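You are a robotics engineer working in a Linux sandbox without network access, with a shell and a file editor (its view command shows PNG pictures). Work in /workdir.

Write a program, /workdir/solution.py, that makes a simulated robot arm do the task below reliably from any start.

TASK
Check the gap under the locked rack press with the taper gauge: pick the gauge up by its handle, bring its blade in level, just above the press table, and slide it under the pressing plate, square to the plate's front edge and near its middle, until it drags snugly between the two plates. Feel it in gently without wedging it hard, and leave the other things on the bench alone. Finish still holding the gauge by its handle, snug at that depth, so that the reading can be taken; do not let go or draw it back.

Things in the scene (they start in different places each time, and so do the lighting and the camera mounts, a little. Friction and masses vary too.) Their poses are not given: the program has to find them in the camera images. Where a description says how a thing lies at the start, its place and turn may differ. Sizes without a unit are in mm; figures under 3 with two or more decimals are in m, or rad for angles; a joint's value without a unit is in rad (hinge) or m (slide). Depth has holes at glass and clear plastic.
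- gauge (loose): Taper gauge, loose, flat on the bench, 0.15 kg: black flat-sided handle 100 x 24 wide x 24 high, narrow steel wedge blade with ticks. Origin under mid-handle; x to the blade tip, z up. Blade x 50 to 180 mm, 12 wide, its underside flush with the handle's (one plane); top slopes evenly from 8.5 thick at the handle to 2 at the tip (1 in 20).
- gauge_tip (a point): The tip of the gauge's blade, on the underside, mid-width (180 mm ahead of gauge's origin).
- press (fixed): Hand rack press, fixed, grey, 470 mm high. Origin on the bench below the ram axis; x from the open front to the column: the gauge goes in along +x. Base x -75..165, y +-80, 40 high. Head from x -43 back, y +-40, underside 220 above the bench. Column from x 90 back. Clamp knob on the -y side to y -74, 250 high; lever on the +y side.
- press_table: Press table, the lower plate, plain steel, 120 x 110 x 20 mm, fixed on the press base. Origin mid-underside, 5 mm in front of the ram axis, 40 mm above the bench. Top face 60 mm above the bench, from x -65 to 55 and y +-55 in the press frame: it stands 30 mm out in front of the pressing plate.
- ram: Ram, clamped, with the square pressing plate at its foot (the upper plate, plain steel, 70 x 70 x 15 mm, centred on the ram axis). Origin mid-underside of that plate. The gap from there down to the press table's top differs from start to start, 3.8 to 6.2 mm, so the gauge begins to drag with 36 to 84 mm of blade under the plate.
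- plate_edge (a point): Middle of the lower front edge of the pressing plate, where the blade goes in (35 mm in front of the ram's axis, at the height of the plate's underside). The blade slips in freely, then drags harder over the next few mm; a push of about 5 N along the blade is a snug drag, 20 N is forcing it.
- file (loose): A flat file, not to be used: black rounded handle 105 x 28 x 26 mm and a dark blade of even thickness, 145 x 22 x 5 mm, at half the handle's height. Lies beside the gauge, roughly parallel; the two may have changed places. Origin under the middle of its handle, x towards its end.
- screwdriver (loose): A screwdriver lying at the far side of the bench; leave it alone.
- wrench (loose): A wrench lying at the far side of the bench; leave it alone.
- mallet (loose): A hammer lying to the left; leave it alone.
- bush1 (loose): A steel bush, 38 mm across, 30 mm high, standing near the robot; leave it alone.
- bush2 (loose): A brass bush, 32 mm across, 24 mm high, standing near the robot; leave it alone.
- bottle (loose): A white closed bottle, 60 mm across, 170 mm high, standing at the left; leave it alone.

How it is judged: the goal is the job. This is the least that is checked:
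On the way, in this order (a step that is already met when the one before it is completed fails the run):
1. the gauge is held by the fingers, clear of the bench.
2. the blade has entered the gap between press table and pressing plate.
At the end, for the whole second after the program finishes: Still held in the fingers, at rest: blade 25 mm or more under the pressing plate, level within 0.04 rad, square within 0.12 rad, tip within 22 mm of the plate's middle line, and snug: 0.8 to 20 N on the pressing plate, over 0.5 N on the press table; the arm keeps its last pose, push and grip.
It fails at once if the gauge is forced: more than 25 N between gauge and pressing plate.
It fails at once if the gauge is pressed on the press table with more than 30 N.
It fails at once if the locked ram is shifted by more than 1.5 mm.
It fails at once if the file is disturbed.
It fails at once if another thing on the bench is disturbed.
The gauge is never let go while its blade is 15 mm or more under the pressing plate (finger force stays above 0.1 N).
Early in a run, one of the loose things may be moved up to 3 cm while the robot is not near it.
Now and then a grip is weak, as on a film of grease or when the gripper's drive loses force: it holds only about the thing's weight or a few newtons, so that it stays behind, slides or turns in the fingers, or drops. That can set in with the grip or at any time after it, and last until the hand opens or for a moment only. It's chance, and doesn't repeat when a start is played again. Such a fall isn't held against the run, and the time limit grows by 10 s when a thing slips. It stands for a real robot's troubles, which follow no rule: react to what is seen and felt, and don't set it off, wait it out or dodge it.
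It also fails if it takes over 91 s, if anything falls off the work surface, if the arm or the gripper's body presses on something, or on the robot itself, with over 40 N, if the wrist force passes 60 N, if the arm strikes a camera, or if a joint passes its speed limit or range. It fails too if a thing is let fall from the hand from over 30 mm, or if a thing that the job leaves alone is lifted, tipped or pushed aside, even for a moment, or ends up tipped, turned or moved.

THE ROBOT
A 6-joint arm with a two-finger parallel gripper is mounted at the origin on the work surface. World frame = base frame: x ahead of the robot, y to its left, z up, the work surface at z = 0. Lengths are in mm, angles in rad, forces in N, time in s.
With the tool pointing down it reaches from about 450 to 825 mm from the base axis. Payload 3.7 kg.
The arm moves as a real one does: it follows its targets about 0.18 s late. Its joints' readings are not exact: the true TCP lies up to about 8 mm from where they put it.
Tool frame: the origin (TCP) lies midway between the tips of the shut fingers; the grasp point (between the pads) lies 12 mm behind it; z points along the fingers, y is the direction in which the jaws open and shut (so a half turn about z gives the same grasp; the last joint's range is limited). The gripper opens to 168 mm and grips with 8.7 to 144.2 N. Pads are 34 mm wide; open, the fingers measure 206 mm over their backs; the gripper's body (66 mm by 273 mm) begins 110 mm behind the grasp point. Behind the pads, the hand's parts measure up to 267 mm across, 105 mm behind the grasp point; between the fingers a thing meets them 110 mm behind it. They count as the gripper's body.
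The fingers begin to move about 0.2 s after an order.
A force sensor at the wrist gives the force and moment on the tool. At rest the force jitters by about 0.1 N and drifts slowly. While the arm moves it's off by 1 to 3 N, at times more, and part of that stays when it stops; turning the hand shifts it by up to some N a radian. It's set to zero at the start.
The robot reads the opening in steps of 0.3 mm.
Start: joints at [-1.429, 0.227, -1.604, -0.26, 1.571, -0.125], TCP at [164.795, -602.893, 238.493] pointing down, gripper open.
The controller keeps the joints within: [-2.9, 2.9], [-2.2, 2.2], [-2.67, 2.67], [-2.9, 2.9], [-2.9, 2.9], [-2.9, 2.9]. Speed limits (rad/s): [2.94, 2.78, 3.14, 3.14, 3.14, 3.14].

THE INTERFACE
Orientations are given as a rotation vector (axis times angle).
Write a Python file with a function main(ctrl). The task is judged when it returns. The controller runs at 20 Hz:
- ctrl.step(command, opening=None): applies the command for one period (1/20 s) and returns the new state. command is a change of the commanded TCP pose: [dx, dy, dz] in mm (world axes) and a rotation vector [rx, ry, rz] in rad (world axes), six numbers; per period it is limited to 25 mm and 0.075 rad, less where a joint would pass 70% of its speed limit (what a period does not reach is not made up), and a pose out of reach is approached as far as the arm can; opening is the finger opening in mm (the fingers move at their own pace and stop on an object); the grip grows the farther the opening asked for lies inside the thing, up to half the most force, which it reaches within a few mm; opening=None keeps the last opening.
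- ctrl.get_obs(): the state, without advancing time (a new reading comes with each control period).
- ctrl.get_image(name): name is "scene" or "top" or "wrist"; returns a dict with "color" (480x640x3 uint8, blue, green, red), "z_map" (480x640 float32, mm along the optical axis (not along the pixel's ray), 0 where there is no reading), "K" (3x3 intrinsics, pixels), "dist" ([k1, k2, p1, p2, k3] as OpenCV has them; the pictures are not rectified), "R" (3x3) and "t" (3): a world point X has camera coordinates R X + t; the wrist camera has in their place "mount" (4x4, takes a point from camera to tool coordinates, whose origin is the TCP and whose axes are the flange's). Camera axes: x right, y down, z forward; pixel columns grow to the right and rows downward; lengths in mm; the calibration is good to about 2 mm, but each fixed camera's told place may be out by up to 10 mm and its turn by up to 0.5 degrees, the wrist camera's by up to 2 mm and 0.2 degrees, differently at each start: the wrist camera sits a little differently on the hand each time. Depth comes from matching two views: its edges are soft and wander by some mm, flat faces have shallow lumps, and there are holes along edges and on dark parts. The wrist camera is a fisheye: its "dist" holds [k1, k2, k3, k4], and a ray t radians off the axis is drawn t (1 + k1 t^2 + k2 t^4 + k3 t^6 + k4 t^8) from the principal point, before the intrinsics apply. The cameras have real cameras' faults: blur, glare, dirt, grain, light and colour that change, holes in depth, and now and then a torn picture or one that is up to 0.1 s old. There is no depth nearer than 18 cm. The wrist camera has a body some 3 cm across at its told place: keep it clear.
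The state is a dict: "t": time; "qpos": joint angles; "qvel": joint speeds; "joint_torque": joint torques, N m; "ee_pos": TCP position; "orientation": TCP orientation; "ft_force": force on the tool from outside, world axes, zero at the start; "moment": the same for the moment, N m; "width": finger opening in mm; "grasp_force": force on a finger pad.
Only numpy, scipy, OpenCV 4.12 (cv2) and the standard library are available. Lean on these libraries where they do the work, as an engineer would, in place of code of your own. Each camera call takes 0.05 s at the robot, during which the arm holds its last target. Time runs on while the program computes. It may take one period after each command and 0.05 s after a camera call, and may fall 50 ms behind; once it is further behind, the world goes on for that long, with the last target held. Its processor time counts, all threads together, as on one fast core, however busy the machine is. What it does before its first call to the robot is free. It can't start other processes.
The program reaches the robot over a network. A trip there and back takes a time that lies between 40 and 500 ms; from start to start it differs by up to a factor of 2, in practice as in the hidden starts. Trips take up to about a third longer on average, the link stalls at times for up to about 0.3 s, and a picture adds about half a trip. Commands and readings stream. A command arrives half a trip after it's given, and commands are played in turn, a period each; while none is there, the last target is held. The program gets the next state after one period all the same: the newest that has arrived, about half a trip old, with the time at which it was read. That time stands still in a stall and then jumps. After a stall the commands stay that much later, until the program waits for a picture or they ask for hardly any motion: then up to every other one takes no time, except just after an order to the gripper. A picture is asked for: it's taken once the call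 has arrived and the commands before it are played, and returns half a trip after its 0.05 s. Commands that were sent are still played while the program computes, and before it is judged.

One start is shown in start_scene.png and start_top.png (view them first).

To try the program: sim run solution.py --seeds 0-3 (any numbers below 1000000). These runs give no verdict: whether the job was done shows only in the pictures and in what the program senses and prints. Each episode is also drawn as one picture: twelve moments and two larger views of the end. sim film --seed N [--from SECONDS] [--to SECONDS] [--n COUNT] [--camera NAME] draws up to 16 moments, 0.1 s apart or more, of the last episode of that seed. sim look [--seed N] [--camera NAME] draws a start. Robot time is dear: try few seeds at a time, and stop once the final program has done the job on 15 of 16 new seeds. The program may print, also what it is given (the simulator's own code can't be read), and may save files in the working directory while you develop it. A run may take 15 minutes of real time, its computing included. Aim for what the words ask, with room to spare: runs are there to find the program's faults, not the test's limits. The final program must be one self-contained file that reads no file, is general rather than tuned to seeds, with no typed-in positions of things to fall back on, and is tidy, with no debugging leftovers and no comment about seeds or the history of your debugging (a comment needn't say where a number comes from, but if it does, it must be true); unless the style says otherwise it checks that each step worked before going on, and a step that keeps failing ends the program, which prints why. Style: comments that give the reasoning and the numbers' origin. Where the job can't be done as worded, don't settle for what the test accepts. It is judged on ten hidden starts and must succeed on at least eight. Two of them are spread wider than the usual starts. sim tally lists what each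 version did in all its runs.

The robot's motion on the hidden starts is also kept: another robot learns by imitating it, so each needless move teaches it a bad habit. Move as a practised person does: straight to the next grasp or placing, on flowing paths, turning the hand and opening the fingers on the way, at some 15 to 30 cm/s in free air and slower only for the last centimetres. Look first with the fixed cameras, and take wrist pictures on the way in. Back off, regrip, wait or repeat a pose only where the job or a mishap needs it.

View /workdir/start_scene.png

View /workdir/start_top.png

```bash
cd /workdir; ls -la; sim --help; sim run --help; sim look --help; sim film --help; nproc; python3 -V
```

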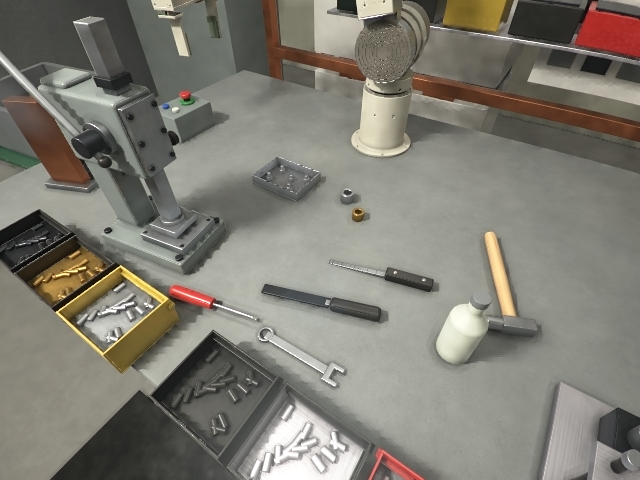

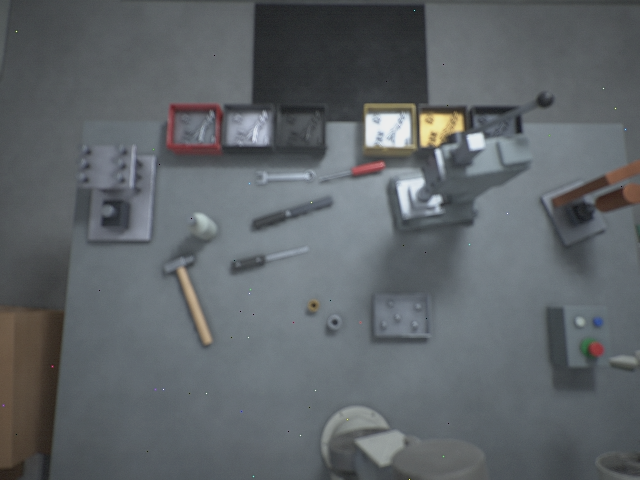

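```text
total 776
drwxr-xr-x  3 agent agent   4096 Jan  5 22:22 .
drwxr-xr-x 23 root  root    4096 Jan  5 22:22 ..
drwxr-xr-x  2 agent agent   4096 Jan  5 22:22 pics
-rw-r--r--  1 agent agent 412730 Jan  1  1970 start_scene.png
-rw-r--r--  1 agent agent 367074 Jan  1  1970 start_top.png
usage: sim [-h] {run,look,film,tally} ...

positional arguments:
  {run,look,film,tally}

options:
  -h, --help            show this help message and exit
usage: sim run [-h] [--seeds SEEDS] [--film] program

positional arguments:
  program

options:
  -h, --help     show this help message and exit
  --seeds SEEDS
  --film
usage: sim look [-h] [--seed SEED] [--camera CAMERA]

options:
  -h, --help       show this help message and exit
  --seed SEED
  --camera CAMERA
usage: sim film [-h] [--seed SEED] [--from START] [--to STOP] [--n N]
                [--camera CAMERA]

options:
  -h, --help       show this help message and exit
  --seed SEED
  --from START
  --to STOP
  --n N
  --camera CAMERA
4
Python 3.13.15
```

```bash
cd /workdir; for s in 0 1 2 3 4 5; do sim look --seed $s; done; sim look --seed 0 --camera wrist; ls pics; sim tally; python3 -c "import matplotlib; print(matplotlib.__version__)"
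```

```text
picture: /workdir/pics/look_1.png
picture: /workdir/pics/look_2.png
picture: /workdir/pics/look_3.png
picture: /workdir/pics/look_4.png
picture: /workdir/pics/look_5.png
picture: /workdir/pics/look_6.png
picture: /workdir/pics/look_7.png
look_1.png
look_2.png
look_3.png
look_4.png
look_5.png
look_6.png
look_7.png
no runs yet
Traceback (most recent call last):
  File "<string>", line 1, in <module>
    import matplotlib; print(matplotlib.__version__)
    ^^^^^^^^^^^^^^^^^
ModuleNotFoundError: No module named 'matplotlib'
```

```bash
cd /workdir; python3 -c "
import cv2,numpy as np
I=[cv2.imread(f'pics/look_{i}.png') for i in range(1,8)]
print([i.shape for i in I])
cv2.imwrite('m.png',np.vstack([np.hstack(I[0:3]),np.hstack(I[3:6])]))"
```

View /workdir/m.png

View /workdir/pics/look_7.png

```text
[(480, 640, 3), (480, 640, 3), (480, 640, 3), (480, 640, 3), (480, 640, 3), (480, 640, 3), (480, 640, 3)]
```

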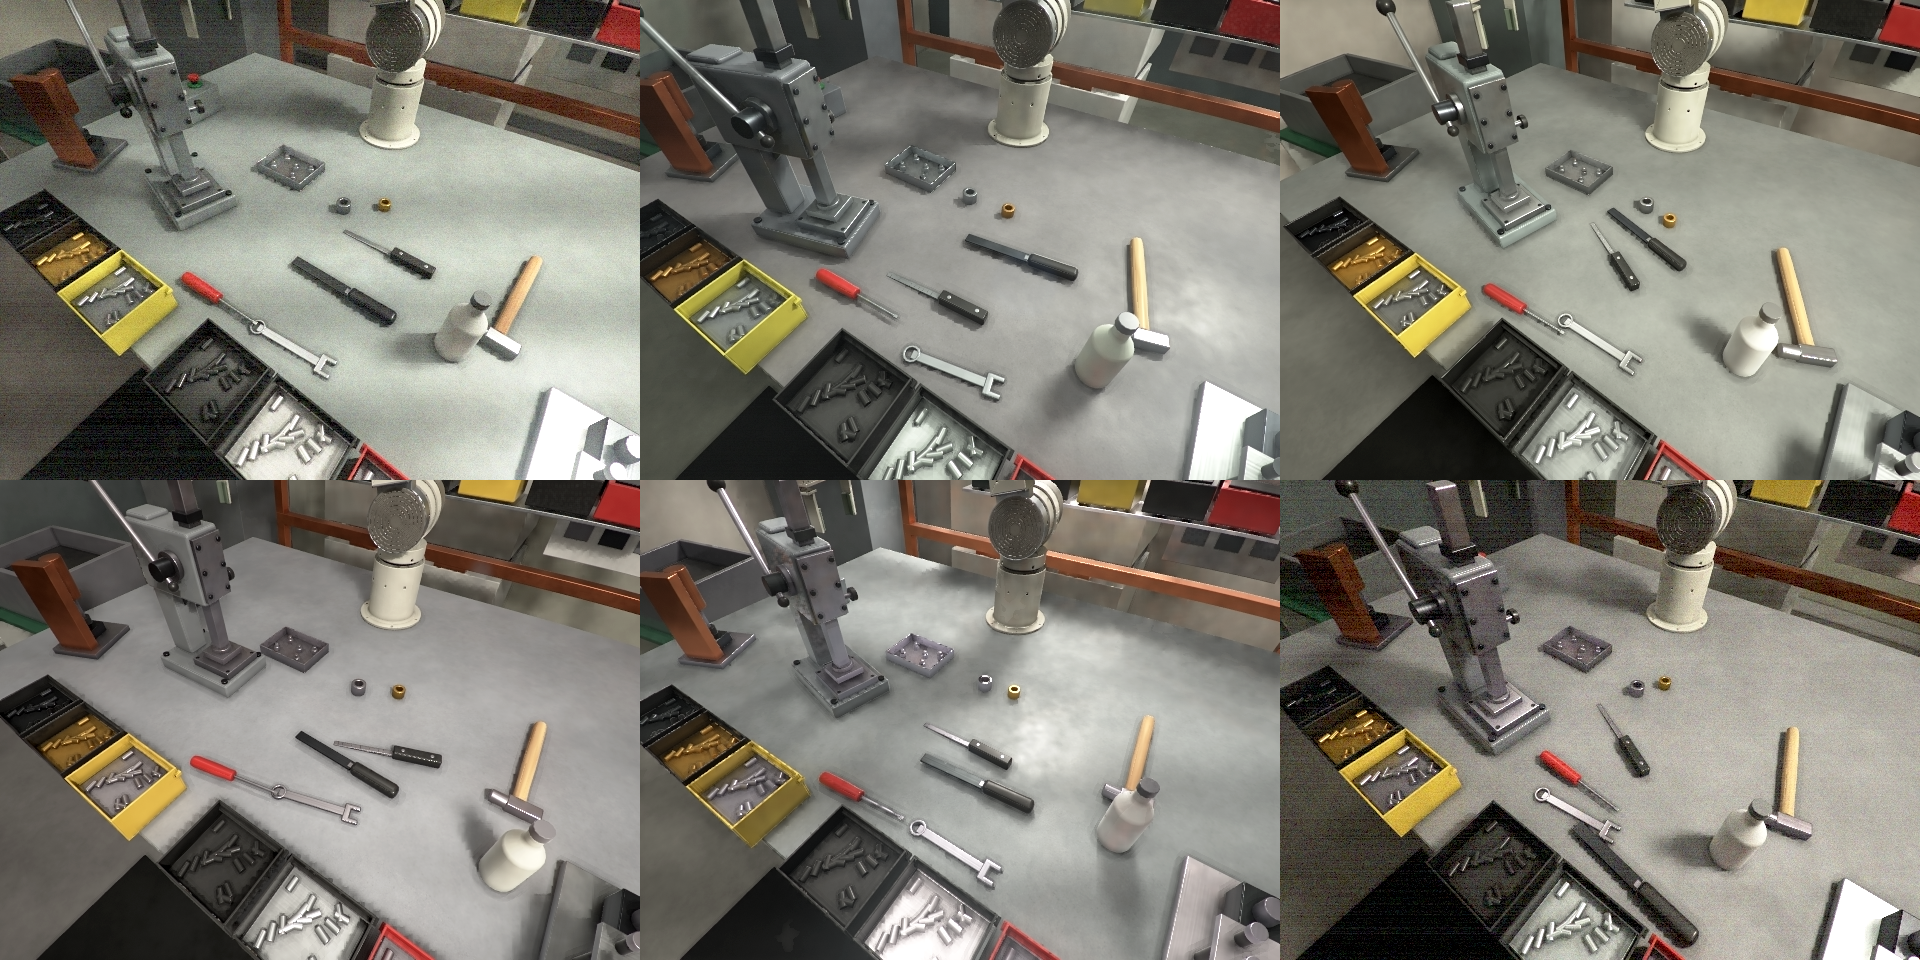

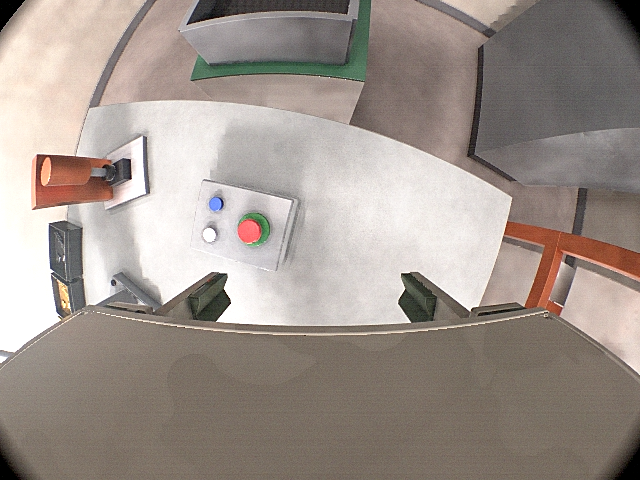

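```bash
cd /workdir; mkdir -p d; cat > grab.py <<'E'
import numpy as np, pickle, os, time
def main(ctrl):
    o=ctrl.get_obs()
    D={'obs':o}
    for n in ('scene','top','wrist'):
        D[n]=ctrl.get_image(n); print(n, ctrl.get_obs()['t'])
    D['scene2']=ctrl.get_image('scene');D['top2']=ctrl.get_image('top')
    fn='d/s_%d.pkl'%int(abs(D['scene']['t'][0])*1000%100000)
    pickle.dump(D,open(fn,'wb')); print(fn, os.getcwd())
    np.set_printoptions(precision=4,suppress=True)
    print(o)
    for n in ('scene','top','wrist'):
        print({k:v for k,v in D[n].items() if k not in('color','z_map')})
E
sim run grab.py --seeds 0-1; ls d pics
```

```text
seed 0: ran (3.95 s)
  peaks (forces smoothed over 0.04 s; joint_speed as a share of its limit): {'wrist_N': 0.03, 'joint_speed': 0.0}
  printed:
    scene 0.35
    top 0.8417
    wrist 1.3917
    d/s_35510.pkl /workdir
    {'t': 0.0, 'qpos': array([-1.4291,  0.2272, -1.605 , -0.2595,  1.5708, -0.1251]), 'qvel': array([ 0.0007, -0.0004, -0.0015, -0.0004, -0.0014, -0.0001]), 'joint_torque': array([  0.0057, -44.6472,  33.7166,  -8.8181,  -0.0247,   0.0028]), 'ee_pos': array([ 164.7254, -602.4049,  237.5827]), 'orientation': array([-2.4961,  1.9054,  0.0021]), 'ft_force': array([0., 0., 0.]), 'moment': array([-0.    , -0.0004,  0.0002]), 'grasp_force': 0.0, 'width': 167.929}
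    {'K': array([[339.01,   0.  , 316.53],
           [  0.  , 338.09, 232.51],
           [  0.  ,   0.  ,   1.  ]]), 'dist': array([ 0.057, -0.05 ,  0.   ,  0.   ,  0.   ]), 'R': array([[-0.592 ,  0.8059,  0.0108],
           [ 0.5879,  0.441 , -0.6781],
           [-0.5512, -0.3951, -0.7349]]), 't': array([ 235.5102, -326.1751, 1147.0363])}
    {'K': array([[413.0867,   0.    , 319.5   ],
           [  0.    , 413.0867, 239.5   ],
           [  0.    ,   0.    ,   1.    ]]), 'dist': array([-0.,  0.,  0.,  0.,  0.]), 'R': array([[-0.0102, -0.9999,  0.0015],
           [-0.9895,  0.0098, -0.1444],
           [ 0.1444, -0.003 , -0.9895]]), 't': array([  99.4703,  566.7287, 1129.8369])}
    {'K': array([[247.696,   0.   , 322.44 ],
           [  0.   , 247.84 , 260.308],
           [  0.   ,   0.   ,   1.   ]]), 'dist': array([-0.0238,  0.0027, -0.0012, -0.0003]), 'mount': array([[  -0.0009,   -0.9709,   -0.2396,   80.882 ],
           [   1.    ,   -0.001 ,    0.0005,    7.6961],
           [  -0.0007,   -0.2396,    0.9709, -219.9996],
           [   0.    ,    0.    ,    0.    ,    1.    ]])}
seed 1: ran (3.43 s)
  peaks (forces smoothed over 0.04 s; joint_speed as a share of its limit): {'wrist_N': 0.03, 'joint_speed': 0.0}
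  printed:
    scene 0.2833
    top 0.7
    wrist 1.1333
    d/s_3469.pkl /workdir
    {'t': 0.0, 'qpos': array([-1.4291,  0.2272, -1.605 , -0.2595,  1.5708, -0.1251]), 'qvel': array([-0.0004,  0.0004, -0.0012,  0.0001,  0.0016,  0.0013]), 'joint_torque': array([  0.0072, -44.6567,  33.7202,  -8.817 ,  -0.0167,   0.0067]), 'ee_pos': array([ 164.7267, -602.404 ,  237.5806]), 'orientation': array([-2.4961,  1.9055,  0.0021]), 'ft_force': array([0., 0., 0.]), 'moment': array([0.0045, 0.003 , 0.0017]), 'grasp_force': 0.0, 'width': 167.929}
    {'K': array([[339.01,   0.  , 316.53],
           [  0.  , 338.09, 232.51],
           [  0.  ,   0.  ,   1.  ]]), 'dist': array([ 0.057, -0.05 ,  0.   ,  0.   ,  0.   ]), 'R': array([[-0.5488,  0.8359,  0.0074],
           [ 0.6042,  0.4028, -0.6875],
           [-0.5777, -0.3728, -0.7261]]), 't': array([ 203.4693, -344.0726, 1122.4681])}
    {'K': array([[413.0867,   0.    , 319.5   ],
           [  0.    , 413.0867, 239.5   ],
           [  0.    ,   0.    ,   1.    ]]), 'dist': array([-0.,  0.,  0.,  0.,  0.]), 'R': array([[-0.0198, -0.9998, -0.0065],
           [-0.9879,  0.0206, -0.1534],
           [ 0.1535,  0.0034, -0.9881]]), 't': array([ 124.6719,  556.2016, 1145.0025])}
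    {'K': array([[247.696,   0.   , 322.44 ],
           [  0.   , 247.84 , 260.308],
           [  0.   ,   0.   ,   1.   ]]), 'dist': array([-0.0238,  0.0027, -0.0012, -0.0003]), 'mount': array([[  -0.0009,   -0.9709,   -0.2396,   80.8819],
           [   1.    ,   -0.001 ,    0.0005,    7.6964],
           [  -0.0007,   -0.2396,    0.9709, -220.0033],
           [   0.    ,    0.    ,    0.    ,    1.    ]])}
2 run
d:
s_3469.pkl
s_35510.pkl

pics:
look_1.png
look_2.png
look_3.png
look_4.png
look_5.png
look_6.png
look_7.png
```

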